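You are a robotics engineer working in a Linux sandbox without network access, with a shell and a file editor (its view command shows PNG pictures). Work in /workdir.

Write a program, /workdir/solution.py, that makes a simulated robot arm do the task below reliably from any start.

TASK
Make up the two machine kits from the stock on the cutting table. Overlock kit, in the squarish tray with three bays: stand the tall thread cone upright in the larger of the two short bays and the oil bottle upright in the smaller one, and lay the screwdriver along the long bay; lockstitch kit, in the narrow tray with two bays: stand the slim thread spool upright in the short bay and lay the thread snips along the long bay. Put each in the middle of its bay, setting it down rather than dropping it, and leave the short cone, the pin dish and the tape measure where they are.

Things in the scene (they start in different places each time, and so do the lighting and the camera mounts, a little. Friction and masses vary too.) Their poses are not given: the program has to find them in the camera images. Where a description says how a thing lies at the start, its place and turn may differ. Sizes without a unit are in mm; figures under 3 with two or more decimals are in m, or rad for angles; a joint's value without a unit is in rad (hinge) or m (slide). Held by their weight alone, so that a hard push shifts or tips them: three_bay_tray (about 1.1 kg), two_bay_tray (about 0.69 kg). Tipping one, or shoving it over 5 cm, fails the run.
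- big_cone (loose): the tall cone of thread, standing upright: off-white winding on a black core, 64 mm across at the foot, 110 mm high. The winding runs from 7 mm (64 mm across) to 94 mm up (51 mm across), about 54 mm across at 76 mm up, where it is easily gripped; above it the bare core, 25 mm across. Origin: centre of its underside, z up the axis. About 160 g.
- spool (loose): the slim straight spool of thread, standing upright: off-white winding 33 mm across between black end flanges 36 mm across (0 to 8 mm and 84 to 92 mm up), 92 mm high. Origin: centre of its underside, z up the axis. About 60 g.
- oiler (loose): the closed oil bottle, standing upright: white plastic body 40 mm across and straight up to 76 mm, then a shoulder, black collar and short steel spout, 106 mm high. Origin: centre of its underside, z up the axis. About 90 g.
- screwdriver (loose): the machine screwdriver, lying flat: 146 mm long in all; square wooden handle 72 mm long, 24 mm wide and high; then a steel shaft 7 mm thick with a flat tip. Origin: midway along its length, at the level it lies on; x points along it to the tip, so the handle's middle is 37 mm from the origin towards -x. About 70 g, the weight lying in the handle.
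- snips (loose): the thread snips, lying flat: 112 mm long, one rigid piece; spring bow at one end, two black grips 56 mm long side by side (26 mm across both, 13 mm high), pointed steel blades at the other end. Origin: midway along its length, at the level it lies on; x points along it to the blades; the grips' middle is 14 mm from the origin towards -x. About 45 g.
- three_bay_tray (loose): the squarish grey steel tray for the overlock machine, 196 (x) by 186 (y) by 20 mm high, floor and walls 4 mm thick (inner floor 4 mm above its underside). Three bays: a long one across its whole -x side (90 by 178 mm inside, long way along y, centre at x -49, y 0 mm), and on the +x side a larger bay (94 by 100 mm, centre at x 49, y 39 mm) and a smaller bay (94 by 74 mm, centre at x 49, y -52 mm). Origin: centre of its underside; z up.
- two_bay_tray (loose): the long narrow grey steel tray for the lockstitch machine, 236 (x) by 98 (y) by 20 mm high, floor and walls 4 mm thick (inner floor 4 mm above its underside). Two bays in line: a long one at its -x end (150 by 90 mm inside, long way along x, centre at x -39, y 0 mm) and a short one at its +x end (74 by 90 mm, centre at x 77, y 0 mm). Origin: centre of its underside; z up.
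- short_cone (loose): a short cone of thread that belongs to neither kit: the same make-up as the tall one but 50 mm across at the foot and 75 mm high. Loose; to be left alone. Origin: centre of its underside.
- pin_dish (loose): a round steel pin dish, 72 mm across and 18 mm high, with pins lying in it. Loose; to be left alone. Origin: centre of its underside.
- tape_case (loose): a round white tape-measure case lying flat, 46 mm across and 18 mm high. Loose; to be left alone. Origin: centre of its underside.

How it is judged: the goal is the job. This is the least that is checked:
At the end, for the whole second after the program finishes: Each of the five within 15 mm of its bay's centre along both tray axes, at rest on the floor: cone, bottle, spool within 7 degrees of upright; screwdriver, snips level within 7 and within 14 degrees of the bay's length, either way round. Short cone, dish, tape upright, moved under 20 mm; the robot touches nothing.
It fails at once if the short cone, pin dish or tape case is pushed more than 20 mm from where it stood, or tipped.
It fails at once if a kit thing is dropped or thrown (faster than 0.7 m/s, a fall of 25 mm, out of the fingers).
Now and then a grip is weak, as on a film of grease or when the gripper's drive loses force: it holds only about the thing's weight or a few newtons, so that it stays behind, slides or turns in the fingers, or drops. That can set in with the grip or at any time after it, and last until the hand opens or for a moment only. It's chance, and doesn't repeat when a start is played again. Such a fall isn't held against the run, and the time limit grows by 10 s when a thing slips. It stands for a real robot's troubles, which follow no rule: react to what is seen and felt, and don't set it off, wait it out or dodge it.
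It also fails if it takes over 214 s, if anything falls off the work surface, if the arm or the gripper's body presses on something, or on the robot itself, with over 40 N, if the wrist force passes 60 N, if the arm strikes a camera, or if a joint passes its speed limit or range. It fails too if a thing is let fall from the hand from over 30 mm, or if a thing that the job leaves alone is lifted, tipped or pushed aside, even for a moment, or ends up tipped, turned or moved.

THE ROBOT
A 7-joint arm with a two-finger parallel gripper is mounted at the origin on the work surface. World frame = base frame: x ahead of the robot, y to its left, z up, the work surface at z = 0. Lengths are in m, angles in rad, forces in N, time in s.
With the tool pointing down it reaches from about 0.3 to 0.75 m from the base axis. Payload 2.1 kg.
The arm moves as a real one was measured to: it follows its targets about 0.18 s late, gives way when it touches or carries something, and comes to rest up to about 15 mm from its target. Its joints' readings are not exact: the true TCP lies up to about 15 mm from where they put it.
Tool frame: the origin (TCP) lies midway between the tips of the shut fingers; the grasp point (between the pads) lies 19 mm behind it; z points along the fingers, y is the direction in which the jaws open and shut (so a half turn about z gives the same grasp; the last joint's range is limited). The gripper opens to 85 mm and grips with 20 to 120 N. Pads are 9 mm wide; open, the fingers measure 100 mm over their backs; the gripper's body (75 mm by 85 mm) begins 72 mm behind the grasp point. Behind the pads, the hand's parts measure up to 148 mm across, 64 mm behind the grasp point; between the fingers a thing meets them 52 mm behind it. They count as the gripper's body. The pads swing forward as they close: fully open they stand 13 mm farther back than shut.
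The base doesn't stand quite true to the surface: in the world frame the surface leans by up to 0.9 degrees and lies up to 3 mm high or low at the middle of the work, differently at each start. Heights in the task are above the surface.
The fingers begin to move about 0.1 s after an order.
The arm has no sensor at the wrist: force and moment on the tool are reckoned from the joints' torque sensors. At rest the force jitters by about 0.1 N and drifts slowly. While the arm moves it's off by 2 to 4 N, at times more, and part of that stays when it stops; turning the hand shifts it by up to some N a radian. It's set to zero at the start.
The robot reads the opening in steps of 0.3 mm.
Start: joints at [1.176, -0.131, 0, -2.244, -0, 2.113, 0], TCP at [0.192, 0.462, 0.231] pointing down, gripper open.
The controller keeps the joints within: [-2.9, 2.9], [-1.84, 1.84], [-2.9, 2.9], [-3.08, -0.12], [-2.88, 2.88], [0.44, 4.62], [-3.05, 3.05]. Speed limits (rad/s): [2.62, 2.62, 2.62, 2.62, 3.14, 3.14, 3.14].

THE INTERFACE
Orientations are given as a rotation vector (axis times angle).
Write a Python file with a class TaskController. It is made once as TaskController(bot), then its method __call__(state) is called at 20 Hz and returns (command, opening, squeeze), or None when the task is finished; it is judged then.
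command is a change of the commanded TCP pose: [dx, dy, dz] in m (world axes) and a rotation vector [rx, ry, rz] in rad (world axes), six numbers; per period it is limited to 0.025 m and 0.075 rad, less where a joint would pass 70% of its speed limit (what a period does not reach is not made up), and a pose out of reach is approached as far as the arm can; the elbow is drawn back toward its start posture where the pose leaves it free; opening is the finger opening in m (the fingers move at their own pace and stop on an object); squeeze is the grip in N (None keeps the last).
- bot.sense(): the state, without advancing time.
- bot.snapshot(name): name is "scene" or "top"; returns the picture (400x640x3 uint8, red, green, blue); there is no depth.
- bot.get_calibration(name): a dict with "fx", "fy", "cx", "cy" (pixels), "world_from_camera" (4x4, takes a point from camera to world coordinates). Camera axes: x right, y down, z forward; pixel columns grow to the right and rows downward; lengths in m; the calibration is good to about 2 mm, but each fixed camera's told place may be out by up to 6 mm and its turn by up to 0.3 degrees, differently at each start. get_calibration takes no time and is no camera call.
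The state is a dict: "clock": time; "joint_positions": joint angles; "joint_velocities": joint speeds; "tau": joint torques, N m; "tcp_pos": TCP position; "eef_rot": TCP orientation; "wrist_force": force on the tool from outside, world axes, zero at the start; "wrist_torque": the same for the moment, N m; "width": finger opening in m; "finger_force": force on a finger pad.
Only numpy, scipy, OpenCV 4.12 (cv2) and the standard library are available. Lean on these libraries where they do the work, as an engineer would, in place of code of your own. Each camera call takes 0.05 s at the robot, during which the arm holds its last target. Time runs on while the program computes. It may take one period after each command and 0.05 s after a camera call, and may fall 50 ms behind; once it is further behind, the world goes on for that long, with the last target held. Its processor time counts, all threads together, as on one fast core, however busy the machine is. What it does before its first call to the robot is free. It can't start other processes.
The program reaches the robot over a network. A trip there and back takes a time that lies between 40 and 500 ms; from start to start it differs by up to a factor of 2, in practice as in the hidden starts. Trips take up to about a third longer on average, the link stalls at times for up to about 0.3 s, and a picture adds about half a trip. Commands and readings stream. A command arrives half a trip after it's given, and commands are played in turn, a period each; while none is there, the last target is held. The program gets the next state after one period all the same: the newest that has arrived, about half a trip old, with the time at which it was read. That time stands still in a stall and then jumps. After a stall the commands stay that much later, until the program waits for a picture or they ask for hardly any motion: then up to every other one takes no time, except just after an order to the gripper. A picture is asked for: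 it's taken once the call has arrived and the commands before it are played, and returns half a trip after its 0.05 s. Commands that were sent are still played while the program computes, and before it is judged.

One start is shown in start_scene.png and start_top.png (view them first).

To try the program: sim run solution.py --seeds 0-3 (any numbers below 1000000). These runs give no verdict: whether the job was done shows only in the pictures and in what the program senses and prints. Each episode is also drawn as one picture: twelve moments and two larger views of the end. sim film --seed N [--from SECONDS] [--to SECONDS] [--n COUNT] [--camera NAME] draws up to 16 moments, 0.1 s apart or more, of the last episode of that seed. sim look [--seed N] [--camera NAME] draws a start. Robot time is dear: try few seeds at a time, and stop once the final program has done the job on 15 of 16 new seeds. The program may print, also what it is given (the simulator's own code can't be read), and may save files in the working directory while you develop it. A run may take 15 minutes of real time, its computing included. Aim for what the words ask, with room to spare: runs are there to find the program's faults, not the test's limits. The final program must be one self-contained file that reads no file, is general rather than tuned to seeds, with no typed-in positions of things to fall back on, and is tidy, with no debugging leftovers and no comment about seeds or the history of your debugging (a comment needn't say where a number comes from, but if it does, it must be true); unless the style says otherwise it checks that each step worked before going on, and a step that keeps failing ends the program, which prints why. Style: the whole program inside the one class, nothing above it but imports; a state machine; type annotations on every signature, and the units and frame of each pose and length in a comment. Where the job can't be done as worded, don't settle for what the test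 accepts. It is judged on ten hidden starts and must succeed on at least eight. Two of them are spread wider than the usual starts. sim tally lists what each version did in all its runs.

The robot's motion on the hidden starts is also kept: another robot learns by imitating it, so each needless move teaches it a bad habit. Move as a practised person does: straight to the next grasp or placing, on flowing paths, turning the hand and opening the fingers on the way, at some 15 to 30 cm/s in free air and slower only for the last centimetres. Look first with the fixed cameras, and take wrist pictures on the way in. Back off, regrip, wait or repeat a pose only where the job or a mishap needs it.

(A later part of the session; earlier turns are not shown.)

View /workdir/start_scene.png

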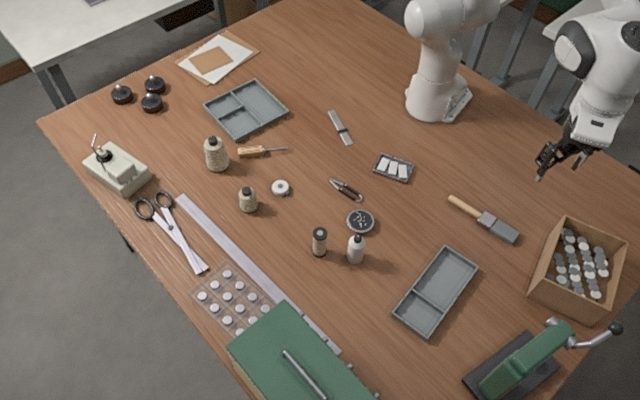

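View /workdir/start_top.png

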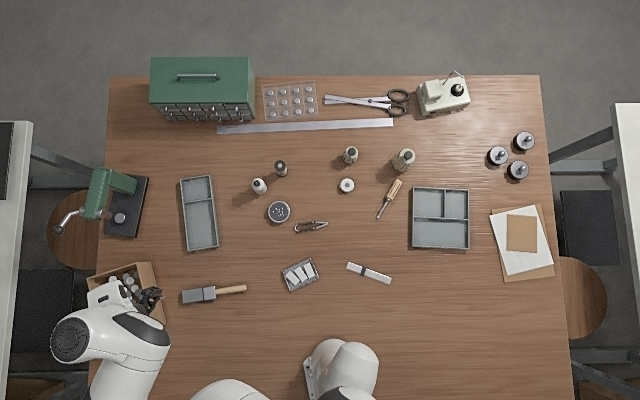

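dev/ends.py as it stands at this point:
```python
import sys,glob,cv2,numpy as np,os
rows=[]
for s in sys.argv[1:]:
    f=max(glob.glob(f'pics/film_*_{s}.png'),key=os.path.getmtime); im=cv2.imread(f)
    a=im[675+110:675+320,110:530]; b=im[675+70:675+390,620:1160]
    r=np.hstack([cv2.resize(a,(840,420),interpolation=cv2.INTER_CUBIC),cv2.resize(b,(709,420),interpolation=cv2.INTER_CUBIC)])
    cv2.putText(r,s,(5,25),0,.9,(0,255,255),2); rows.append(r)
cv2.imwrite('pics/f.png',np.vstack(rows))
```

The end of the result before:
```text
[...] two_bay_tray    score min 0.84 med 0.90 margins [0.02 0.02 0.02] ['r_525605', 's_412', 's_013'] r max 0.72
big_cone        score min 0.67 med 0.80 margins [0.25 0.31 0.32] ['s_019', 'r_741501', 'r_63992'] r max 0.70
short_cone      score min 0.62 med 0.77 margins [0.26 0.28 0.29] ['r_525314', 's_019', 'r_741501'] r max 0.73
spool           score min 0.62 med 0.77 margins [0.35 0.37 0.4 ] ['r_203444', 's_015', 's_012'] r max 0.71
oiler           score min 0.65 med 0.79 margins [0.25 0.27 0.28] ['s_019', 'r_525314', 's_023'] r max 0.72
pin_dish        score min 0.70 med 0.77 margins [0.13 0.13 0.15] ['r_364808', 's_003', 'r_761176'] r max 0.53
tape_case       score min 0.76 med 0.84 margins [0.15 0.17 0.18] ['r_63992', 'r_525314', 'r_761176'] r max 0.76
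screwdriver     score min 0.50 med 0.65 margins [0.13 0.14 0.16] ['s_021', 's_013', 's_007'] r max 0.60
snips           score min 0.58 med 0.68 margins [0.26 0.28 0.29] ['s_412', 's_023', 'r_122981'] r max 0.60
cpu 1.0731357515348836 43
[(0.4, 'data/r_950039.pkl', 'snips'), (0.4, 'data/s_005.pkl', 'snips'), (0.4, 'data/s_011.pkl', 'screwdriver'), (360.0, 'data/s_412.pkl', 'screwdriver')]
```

```bash
cd /workdir && python3 - <<'E'
import pickle,numpy as np
b=pickle.load(open('/workdir/data/m1.pk','rb'))
for n in('three_bay_tray','two_bay_tray','screwdriver'):
    m=np.array([b[f][n][1] for f in b]); print(n,'mean %.4f std %.4f'%(m.mean(),m.std()),np.sort(m)[:6].round(4))
print(b['data/s_412.pkl']['screwdriver'])
E
```

```text
three_bay_tray mean 0.0318 std 0.0043 [0.0209 0.0214 0.0237 0.0266 0.027  0.027 ]
two_bay_tray mean 0.0241 std 0.0041 [0.0169 0.0171 0.0172 0.0172 0.0184 0.0188]
screwdriver mean 0.2239 std 0.0400 [0.1321 0.1421 0.1557 0.159  0.1717 0.1754]
(0.5692508220672607, 0.19751244187355044, np.float64(0.4842262942112716), np.float64(0.4838007239468075), np.float64(-0.020296884345286436))
```

```bash
cd /workdir && awk 'length>100{print FILENAME":"NR": "length}' solution.py; md5sum solution.py; sim run solution.py --seeds 412,500-502 | grep -v drawn && python3 dev/ends.py 412 500 501 502
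```

View /workdir/pics/f.png

```text
c1f3fb4b37861e7b6449993d6fa0a8fd  solution.py
seed 412: ran (43.93 s, 1.48 s of it while the program computed)
  peaks (forces smoothed over 0.04 s; joint_speed as a share of its limit): {'wrist_N': 10.0, 'joint_speed': 0.25}
  printed:
    Both kits are made up. Off centre: big_cone 0 mm, oiler 2 mm, screwdriver 4 mm, spool 3 mm, snips 4 mm
seed 500: ran (47.88 s, 1.47 s of it while the program computed)
  peaks (forces smoothed over 0.04 s; joint_speed as a share of its limit): {'wrist_N': 7.45, 'joint_speed': 0.5}
  printed:
    Bad grip on the screwdriver: 24 mm, 9 N.
    Both kits are made up. Off centre: big_cone 3 mm, oiler 1 mm, screwdriver 4 mm, spool 2 mm, snips 4 mm
seed 501: ran (40.46 s, 1.66 s of it while the program computed)
  peaks (forces smoothed over 0.04 s; joint_speed as a share of its limit): {'wrist_N': 9.59, 'joint_speed': 0.4}
  printed:
    Both kits are made up. Off centre: big_cone 3 mm, oiler 2 mm, screwdriver 6 mm, spool 7 mm, snips 3 mm
seed 502: ran (45.16 s, 1.5 s of it while the program computed)
  peaks (forces smoothed over 0.04 s; joint_speed as a share of its limit): {'wrist_N': 5.87, 'joint_speed': 0.43}
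  printed:
    Both kits are made up. Off centre: big_cone 6 mm, oiler 5 mm, screwdriver 9 mm, spool 2 mm, snips 3 mm
4 run
```

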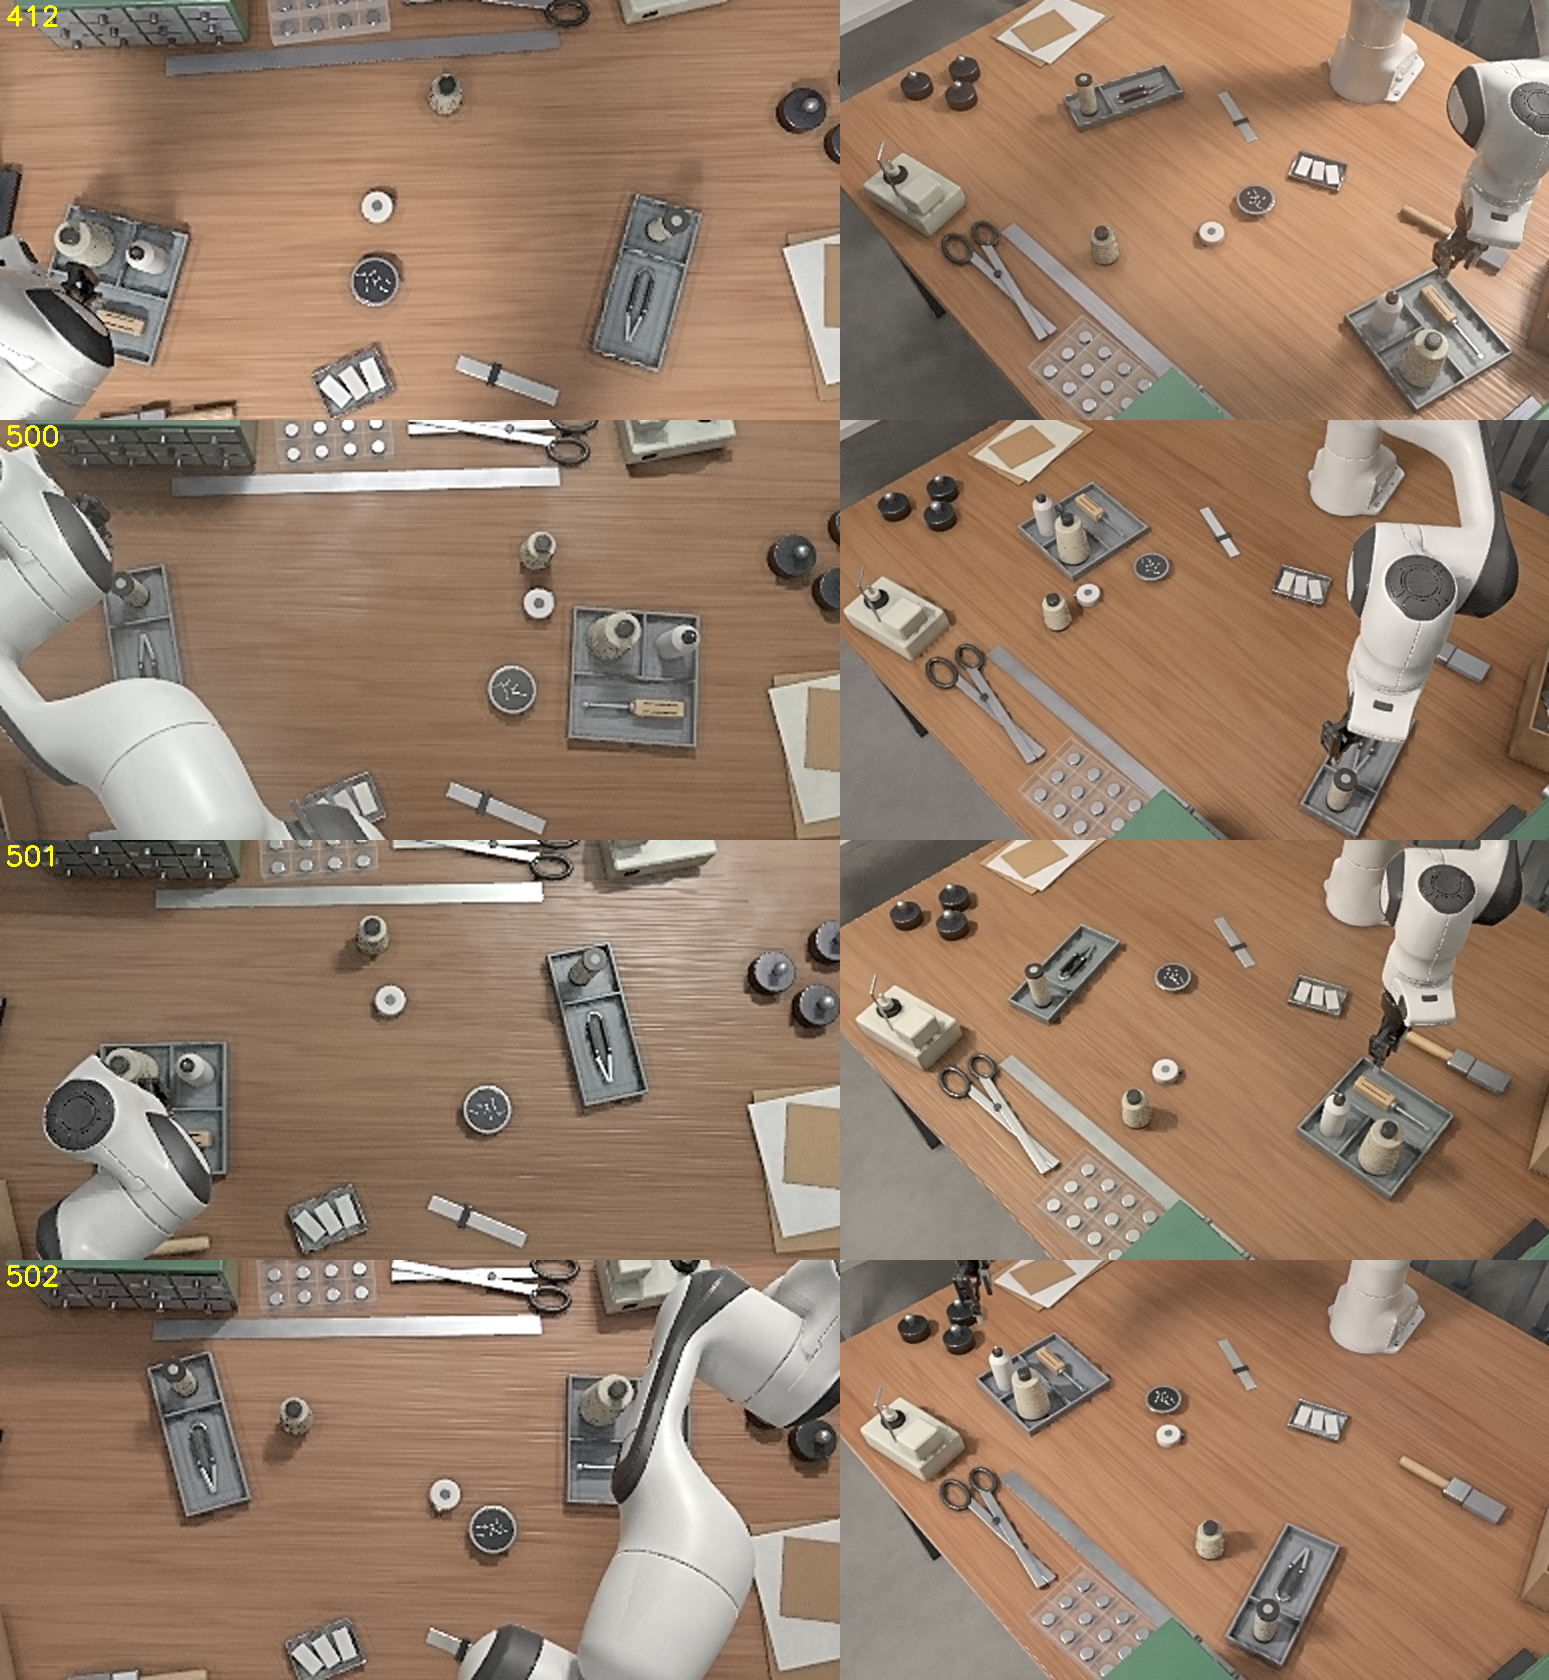

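```bash
cd /workdir && sim run solution.py --seeds 503-506 | grep -v drawn && python3 dev/ends.py 503 504 505 506
```

View /workdir/pics/f.png

```text
seed 503: ran (41.33 s, 1.52 s of it while the program computed)
  peaks (forces smoothed over 0.04 s; joint_speed as a share of its limit): {'wrist_N': 8.35, 'joint_speed': 0.49}
  printed:
    Both kits are made up. Off centre: big_cone 4 mm, oiler 3 mm, screwdriver 5 mm, spool 3 mm, snips 3 mm
seed 504: ran (42.68 s, 1.45 s of it while the program computed)
  peaks (forces smoothed over 0.04 s; joint_speed as a share of its limit): {'wrist_N': 7.47, 'joint_speed': 0.53}
  printed:
    Both kits are made up. Off centre: big_cone 3 mm, oiler 3 mm, screwdriver 7 mm, spool 4 mm, snips 3 mm
seed 505: ran (45.43 s, 1.52 s of it while the program computed)
  peaks (forces smoothed over 0.04 s; joint_speed as a share of its limit): {'wrist_N': 8.22, 'joint_speed': 0.43}
  printed:
    Both kits are made up. Off centre: big_cone 2 mm, oiler 3 mm, screwdriver 5 mm, spool 2 mm, snips 1 mm
seed 506: ran (54.18 s, 1.66 s of it while the program computed)
  peaks (forces smoothed over 0.04 s; joint_speed as a share of its limit): {'wrist_N': 9.68, 'joint_speed': 0.29}
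  printed:
    The big_cone slipped.
    Lost the big_cone.
    Both kits are made up. Off centre: big_cone 4 mm, oiler 6 mm, screwdriver 7 mm, spool 0 mm, snips 3 mm
4 run
```

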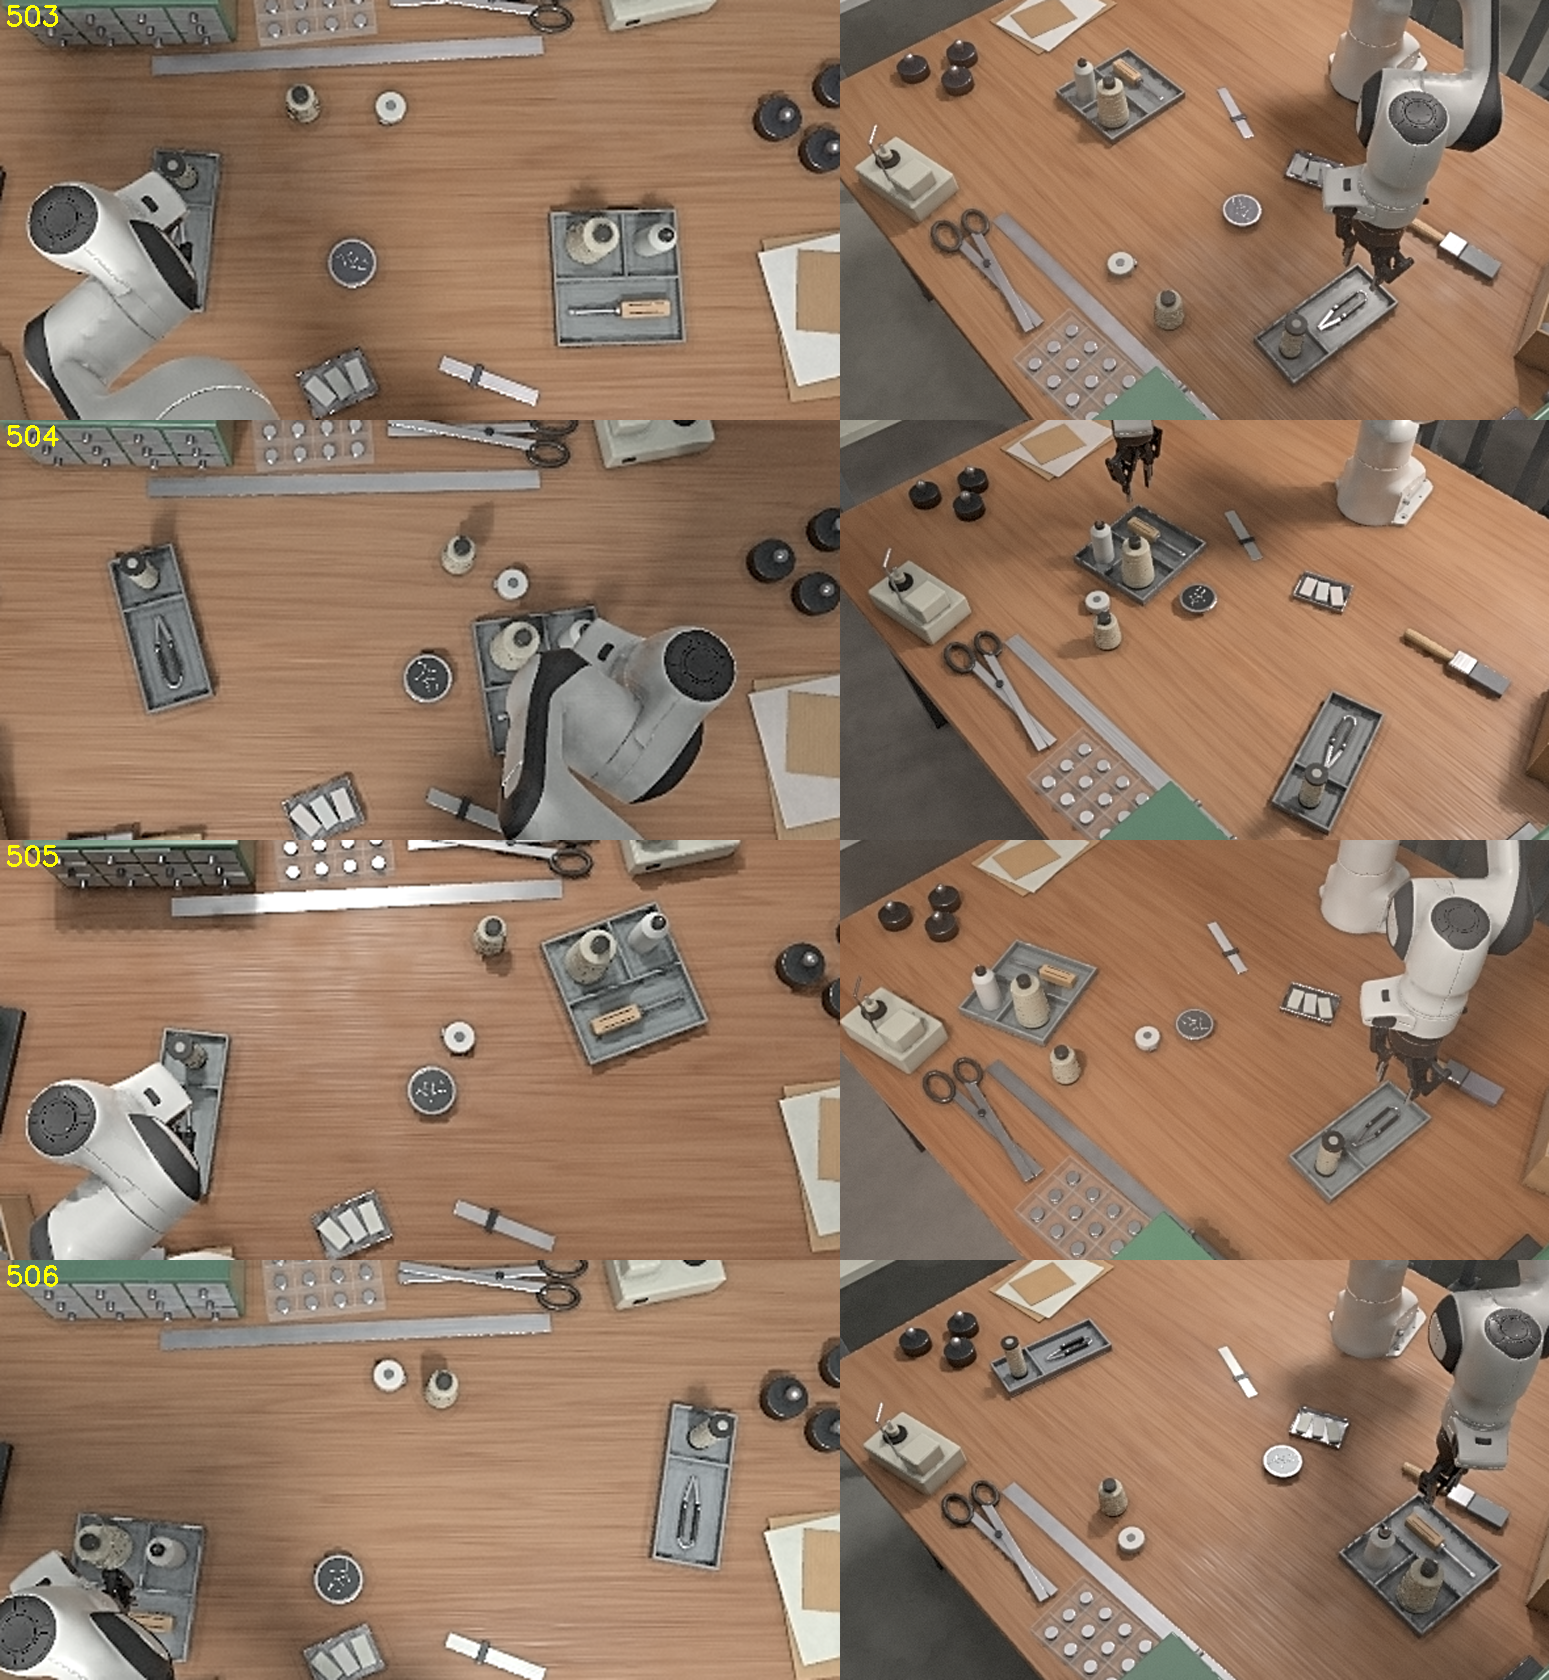

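```bash
cd /workdir && md5sum solution.py && sim run solution.py --seeds 507-510 | grep -v drawn && python3 dev/ends.py 507 508 509 510
```

```text
c1f3fb4b37861e7b6449993d6fa0a8fd  solution.py
seed 507: ran (40.96 s, 1.54 s of it while the program computed)
  peaks (forces smoothed over 0.04 s; joint_speed as a share of its limit): {'wrist_N': 8.76, 'joint_speed': 0.36}
  printed:
    Both kits are made up. Off centre: big_cone 5 mm, oiler 3 mm, screwdriver 3 mm, spool 3 mm, snips 2 mm
seed 508: ran (43.86 s, 1.43 s of it while the program computed)
  peaks (forces smoothed over 0.04 s; joint_speed as a share of its limit): {'wrist_N': 10.13, 'joint_speed': 0.5}
  printed:
    Both kits are made up. Off centre: big_cone 2 mm, oiler 1 mm, screwdriver 4 mm, spool 7 mm, snips 4 mm
seed 509: ran (48.86 s, 1.44 s of it while the program computed)
  peaks (forces smoothed over 0.04 s; joint_speed as a share of its limit): {'wrist_N': 7.63, 'joint_speed': 0.39}
  printed:
    Both kits are made up. Off centre: big_cone 3 mm, oiler 3 mm, screwdriver 7 mm, spool 6 mm, snips 2 mm
seed 510: ran (47.48 s, 1.46 s of it while the program computed)
  peaks (forces smoothed over 0.04 s; joint_speed as a share of its limit): {'wrist_N': 7.98, 'joint_speed': 0.44}
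  printed:
    Both kits are made up. Off centre: big_cone 0 mm, oiler 0 mm, screwdriver 4 mm, spool 5 mm, snips 4 mm
4 run
```

View /workdir/pics/f.png

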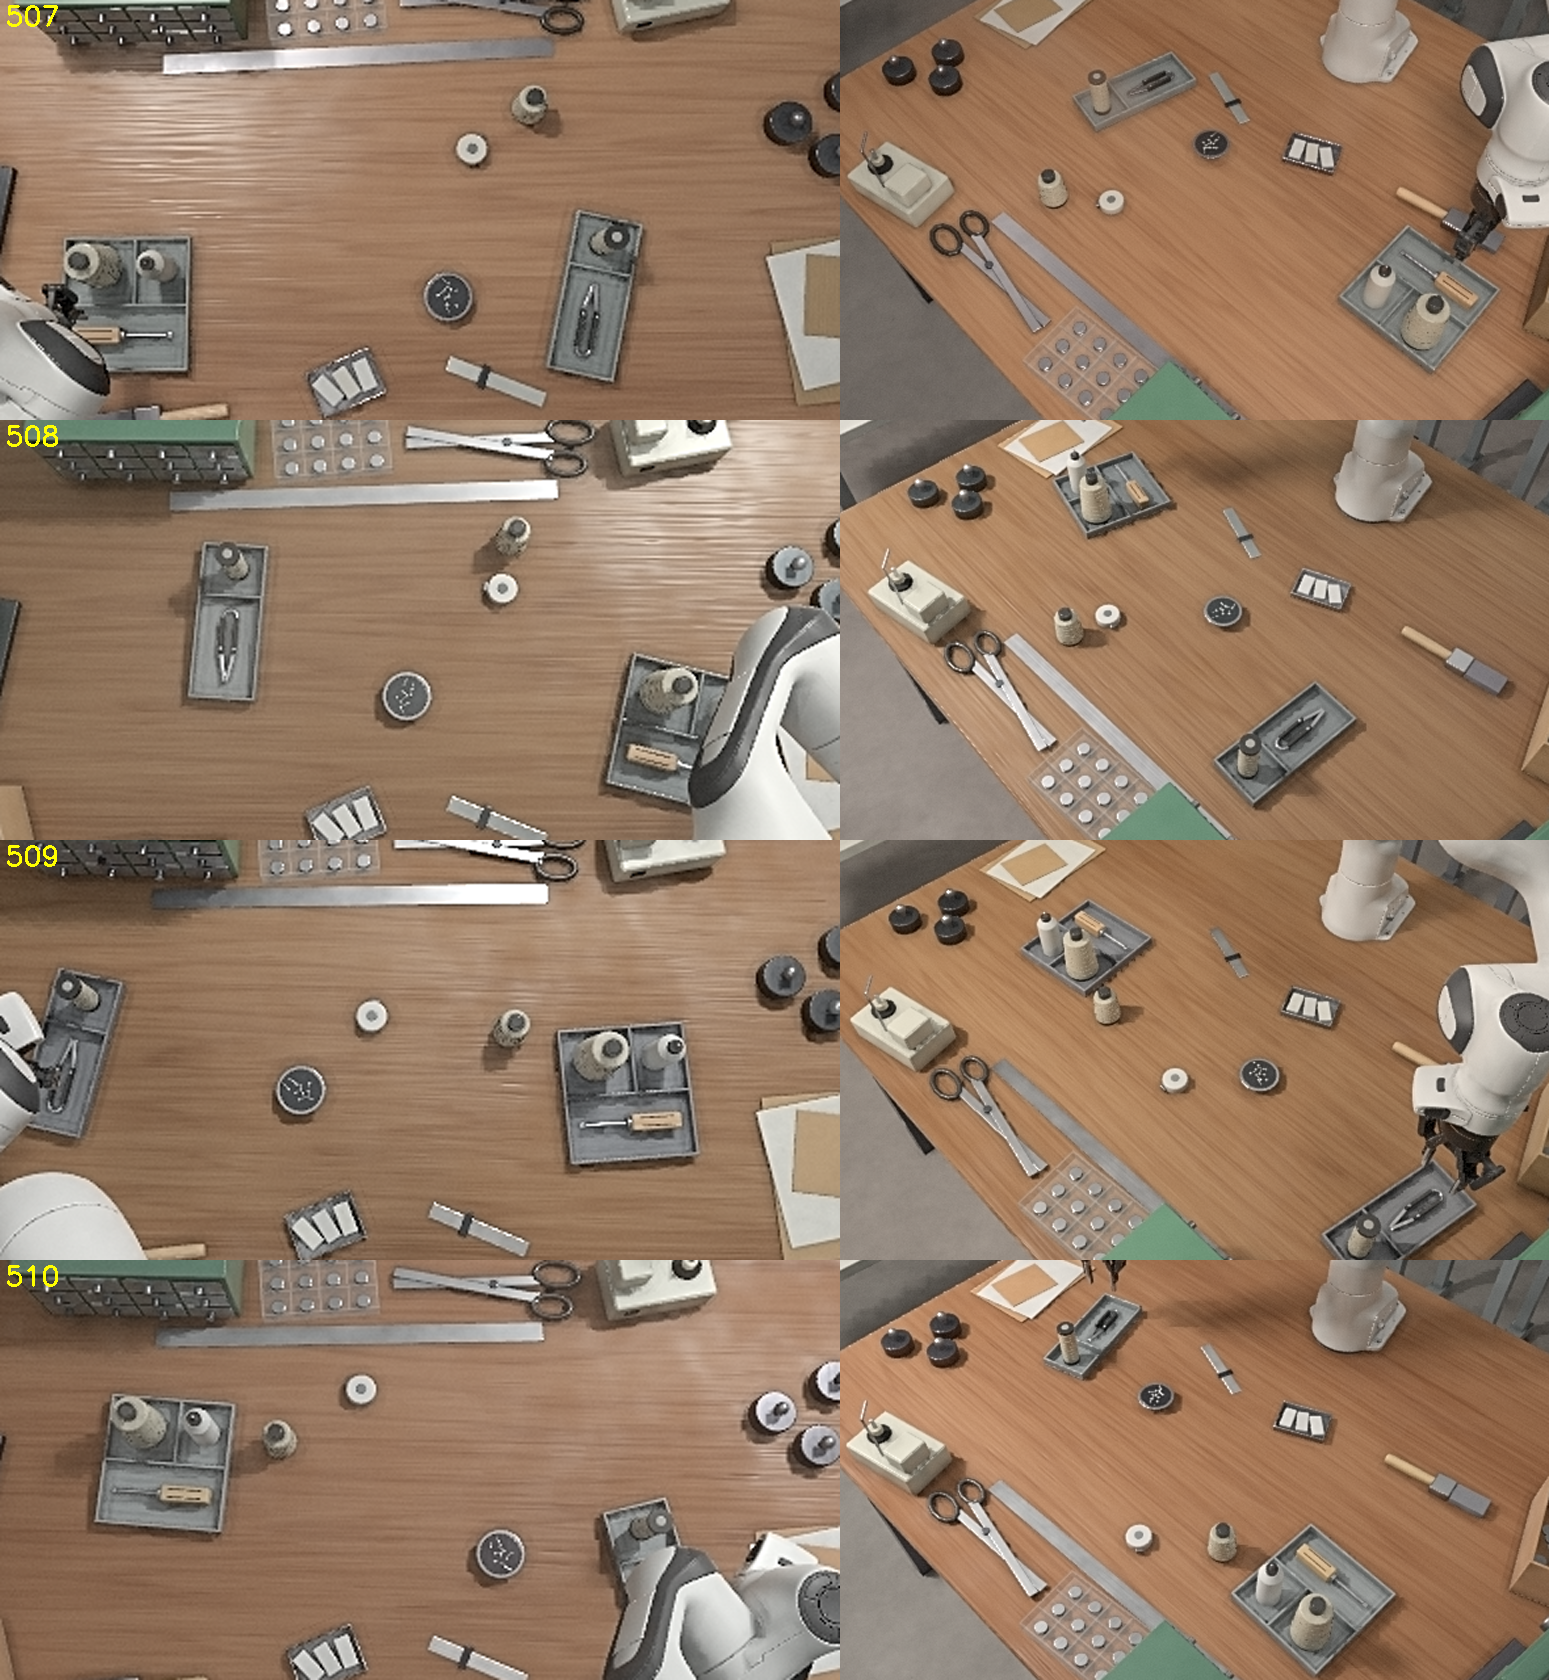

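```bash
cd /workdir && sim run solution.py --seeds 511-514 | grep -v drawn && python3 dev/ends.py 511 512 513 514
```

```text
seed 511: ran (43.77 s, 1.66 s of it while the program computed)
  peaks (forces smoothed over 0.04 s; joint_speed as a share of its limit): {'wrist_N': 6.03, 'joint_speed': 0.39}
  printed:
    Both kits are made up. Off centre: big_cone 2 mm, oiler 1 mm, screwdriver 5 mm, spool 5 mm, snips 8 mm
seed 512: ran (55.89 s, 1.72 s of it while the program computed)
  peaks (forces smoothed over 0.04 s; joint_speed as a share of its limit): {'wrist_N': 9.89, 'joint_speed': 0.45}
  printed:
    Bad grip on the oiler: 39 mm, 14 N.
    Bad grip on the oiler: 39 mm, 10 N.
    Both kits are made up. Off centre: big_cone 4 mm, oiler 2 mm, screwdriver 3 mm, spool 4 mm, snips 2 mm
seed 513: ran (43.16 s, 1.55 s of it while the program computed)
  peaks (forces smoothed over 0.04 s; joint_speed as a share of its limit): {'wrist_N': 8.12, 'joint_speed': 0.24}
  printed:
    Both kits are made up. Off centre: big_cone 2 mm, oiler 2 mm, screwdriver 4 mm, spool 5 mm, snips 5 mm
seed 514: ran (52.1 s, 1.69 s of it while the program computed)
  peaks (forces smoothed over 0.04 s; joint_speed as a share of its limit): {'wrist_N': 10.99, 'joint_speed': 0.51}
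  printed:
    The spool slipped.
    Both kits are made up. Off centre: big_cone 3 mm, oiler 3 mm, screwdriver 6 mm, spool 4 mm, snips 1 mm
4 run
```

View /workdir/pics/f.png

```bash
cd /workdir && sim tally | tail -40
```

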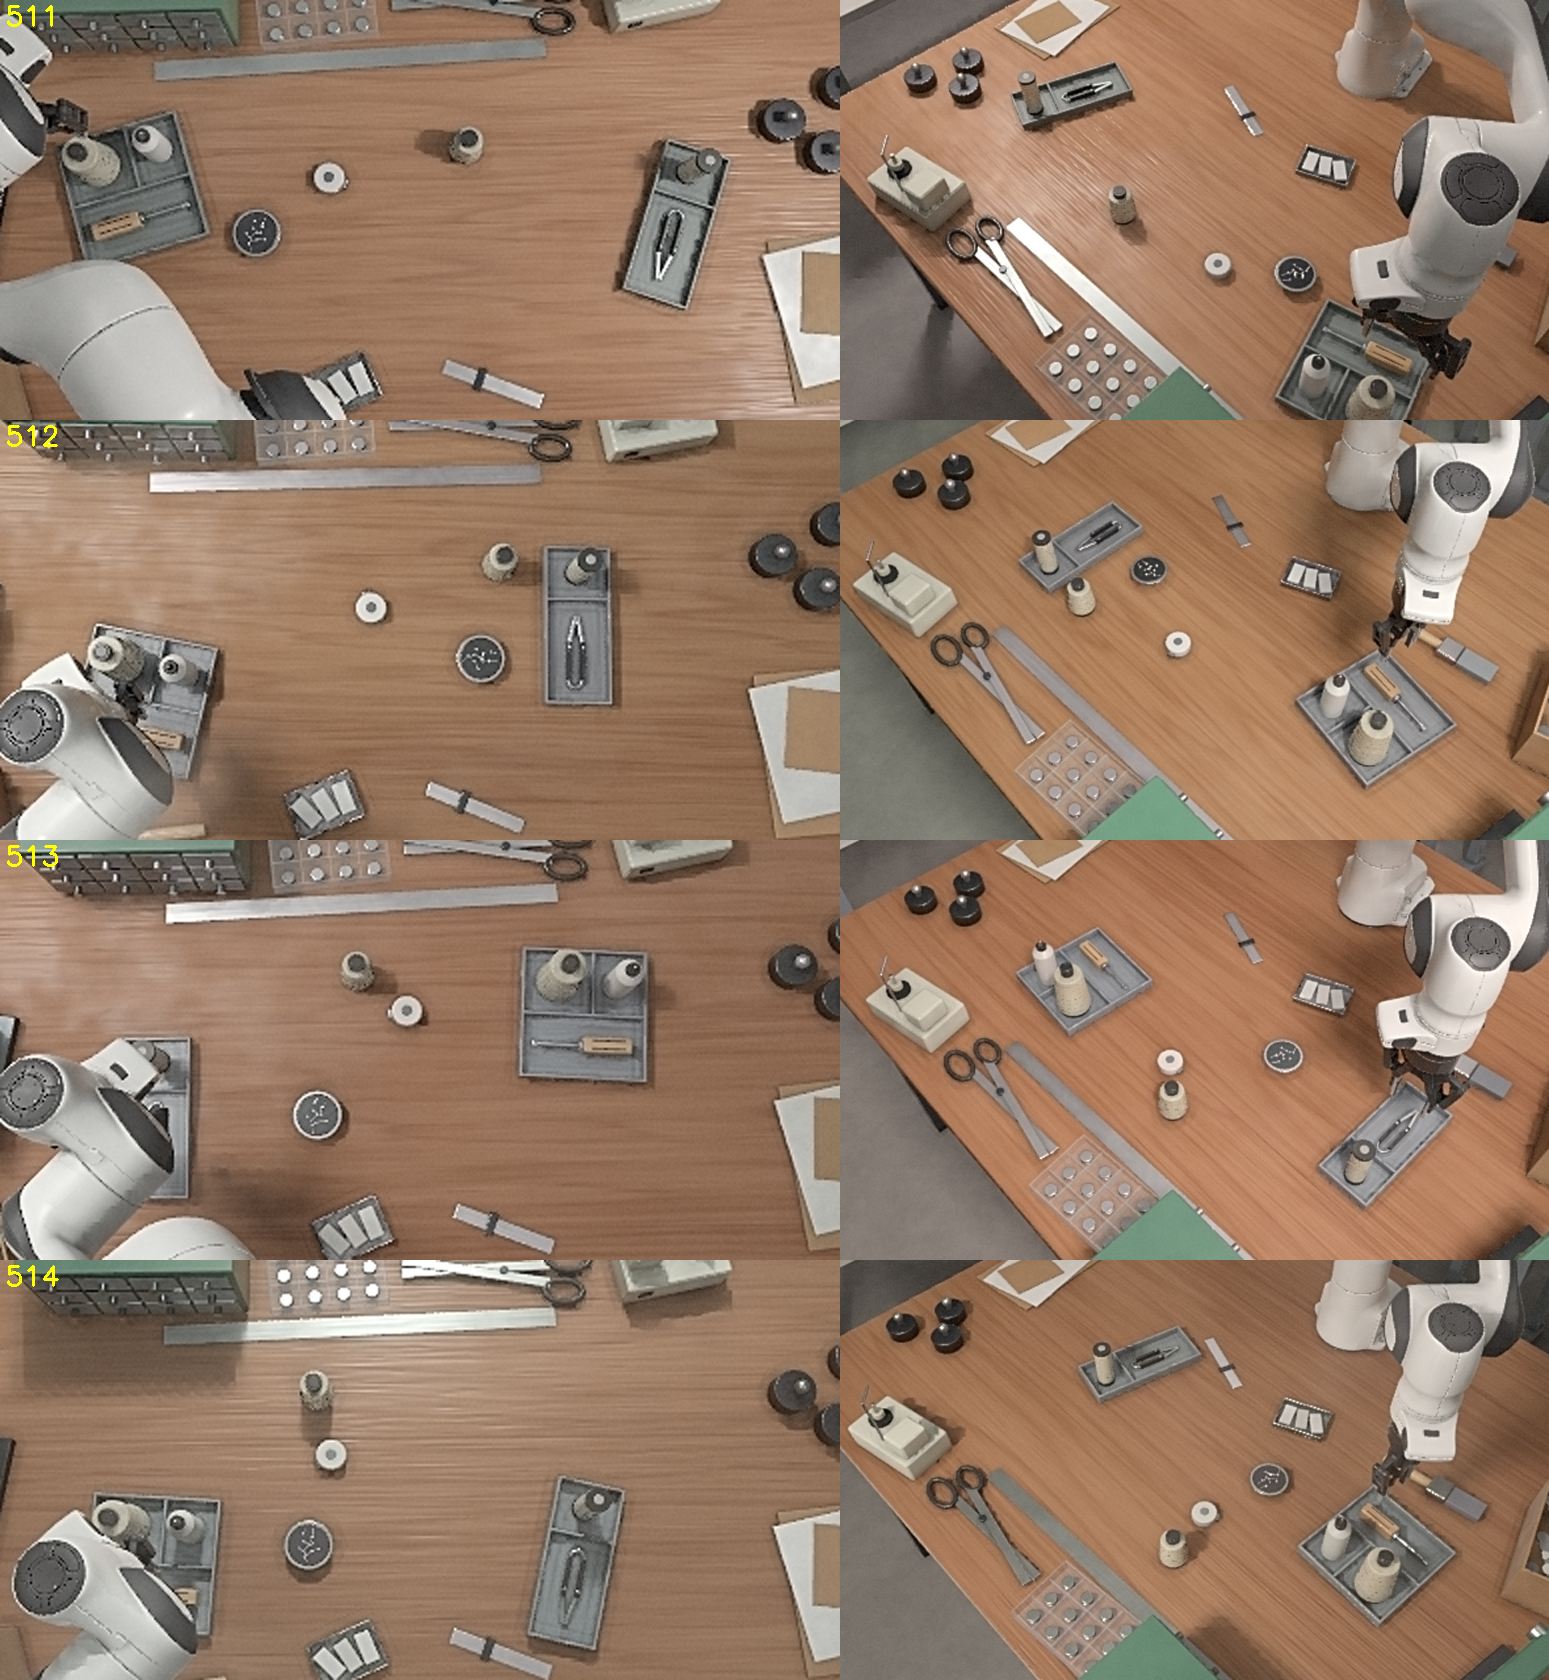

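```text
versions 1-3: 29 runs
version 4, dev/probe3.py: 1 runs, on seeds 0; peak wrist force 1 N, highest fall 0 mm, largest shift of a thing to be left alone 0 mm
version 5, dev/logged.py: 2 runs, on seeds 0-1; peak wrist force 15 N, highest fall 0 mm, largest shift of a thing to be left alone 0 mm
version 6, dev/logged.py: 8 runs, on seeds 2-3,11,14,100-103; peak wrist force 15 N, highest fall 0 mm, largest shift of a thing to be left alone 0 mm
version 7, dev/inject.py: 8 runs, on seeds 4-7; peak wrist force 21 N, highest fall 115 mm, largest shift of a thing to be left alone 17 mm
version 8, dev/logged.py: 4 runs, on seeds 102,104-106; peak wrist force 10 N, highest fall 0 mm, largest shift of a thing to be left alone 0 mm
version 9, solution.py: 4 runs, on seeds 200-203; peak wrist force 9 N, highest fall 0 mm, largest shift of a thing to be left alone 0 mm
version 10, solution.py: 8 runs, on seeds 300-307; peak wrist force 9 N, highest fall 0 mm, largest shift of a thing to be left alone 0 mm
version 11, dev/logged.py: 1 runs, on seeds 305; peak wrist force 9 N, highest fall 0 mm, largest shift of a thing to be left alone 0 mm
version 12, dev/stop.py: 1 runs, on seeds 305; peak wrist force 9 N, highest fall 0 mm, largest shift of a thing to be left alone 0 mm
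version 13, solution.py: 1 runs, on seeds 305; peak wrist force 10 N, highest fall 0 mm, largest shift of a thing to be left alone 0 mm
version 14, solution.py: 16 runs, on seeds 400-415; peak wrist force 11 N, highest fall 0 mm, largest shift of a thing to be left alone 0 mm
version 15, solution.py as it stands: 16 runs, on seeds 412,500-514; peak wrist force 11 N, highest fall 0 mm, largest shift of a thing to be left alone 0 mm
```

```bash
cd /workdir && sim film --seed 506 --n 16 --camera scene; sim film --seed 514 --n 16 --camera scene; head -20 solution.py; grep -nE "open\(|seed|debug" solution.py | head
```

```text
picture: /workdir/pics/part_2_506.png
picture: /workdir/pics/part_3_514.png
from collections import deque
from dataclasses import dataclass, field
from enum import Enum, auto
from itertools import permutations, product
from typing import Any, Callable, Generator, Optional

import cv2
import numpy as np
from numpy import ndarray as Array
from scipy.cluster.hierarchy import fclusterdata
from scipy.optimize import linear_sum_assignment
from scipy.spatial.transform import Rotation, Slerp


class TaskController:
    """Makes up the overlock and lockstitch kits.

    Solid models of the things and of the hand are matched to the two fixed cameras' pictures. One
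    Kalman filter turns the matches into the things' places and into corrections of the cameras,
    the table's plane and the joint readings. A state machine (at the end) then picks and places.
1066:    def _open(self) -> Steps:
1254:            if not (yield from self._open()):
1304:        if not (yield from self._open()):
```

View /workdir/pics/part_2_506.png

View /workdir/pics/part_3_514.png

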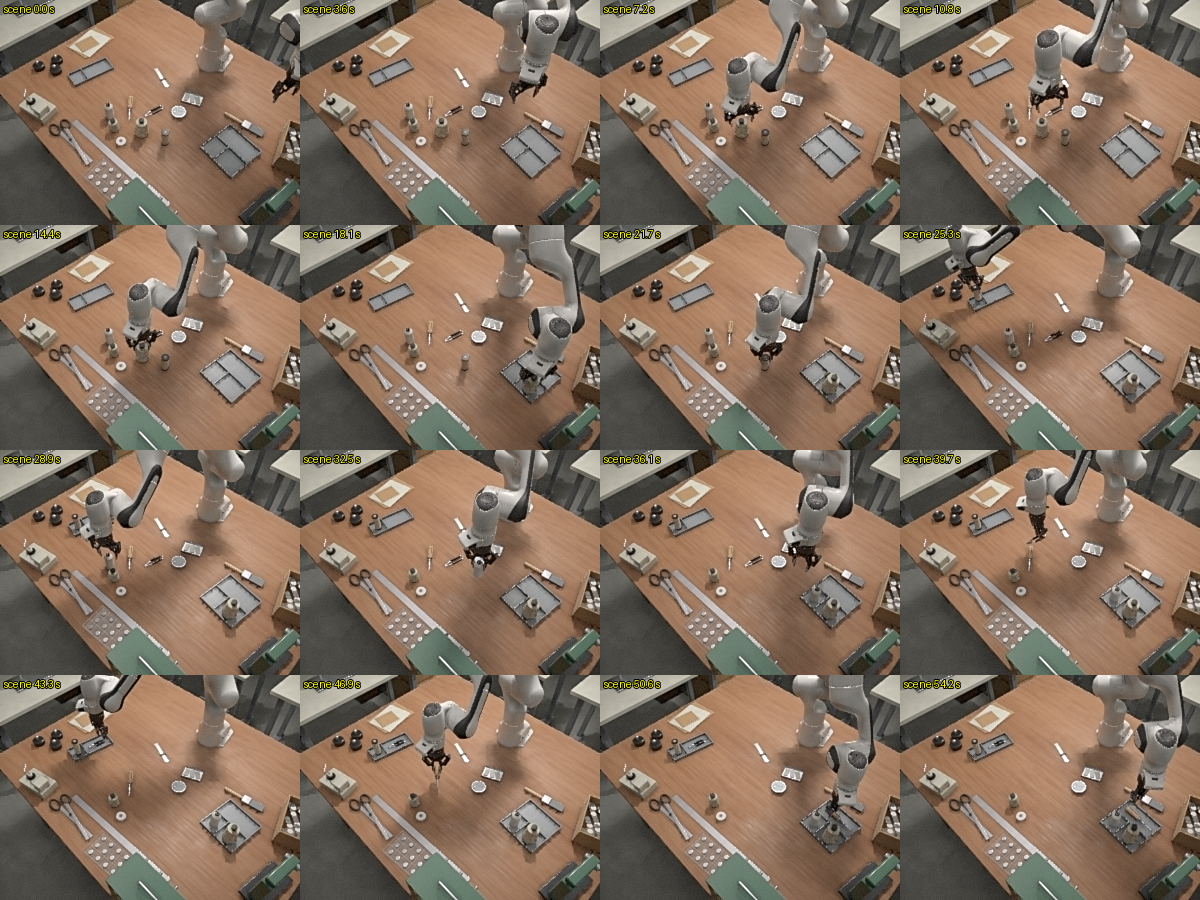

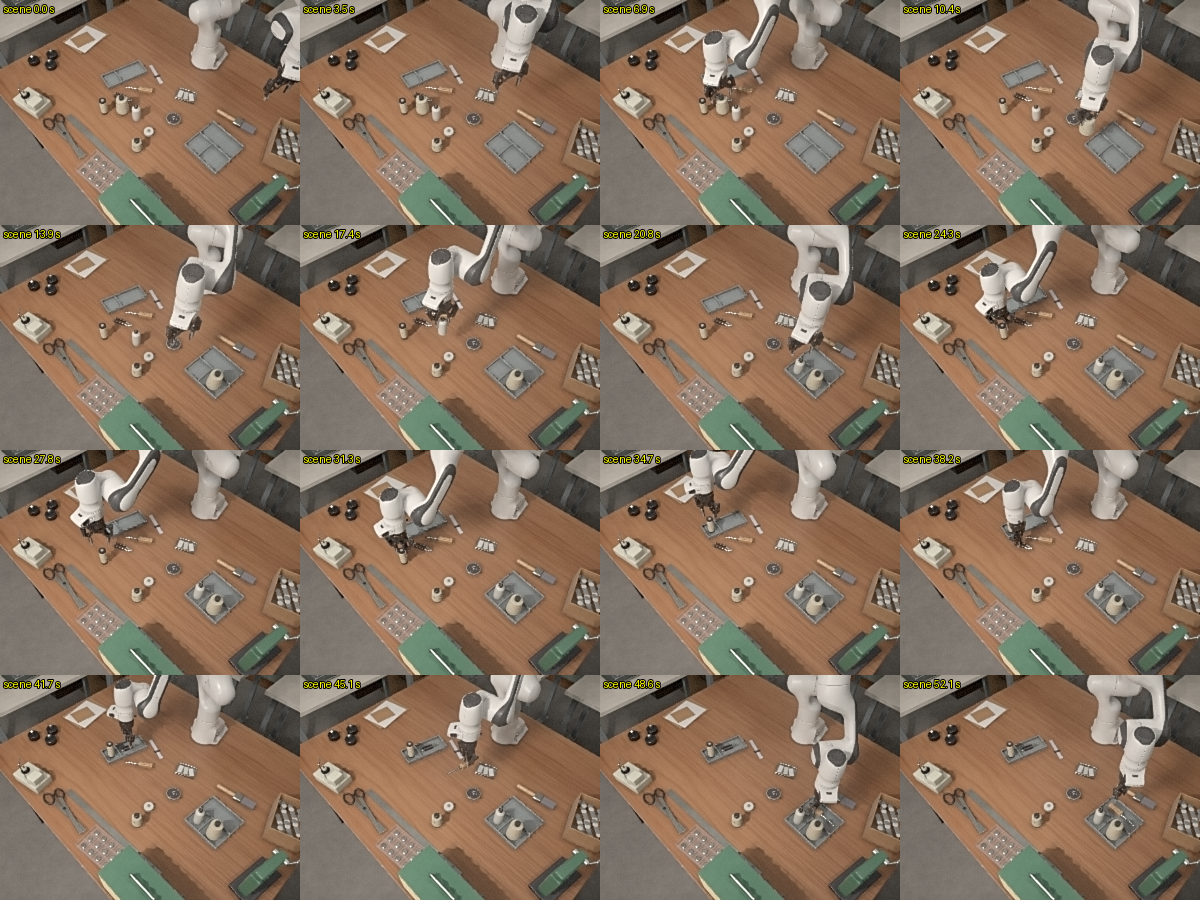

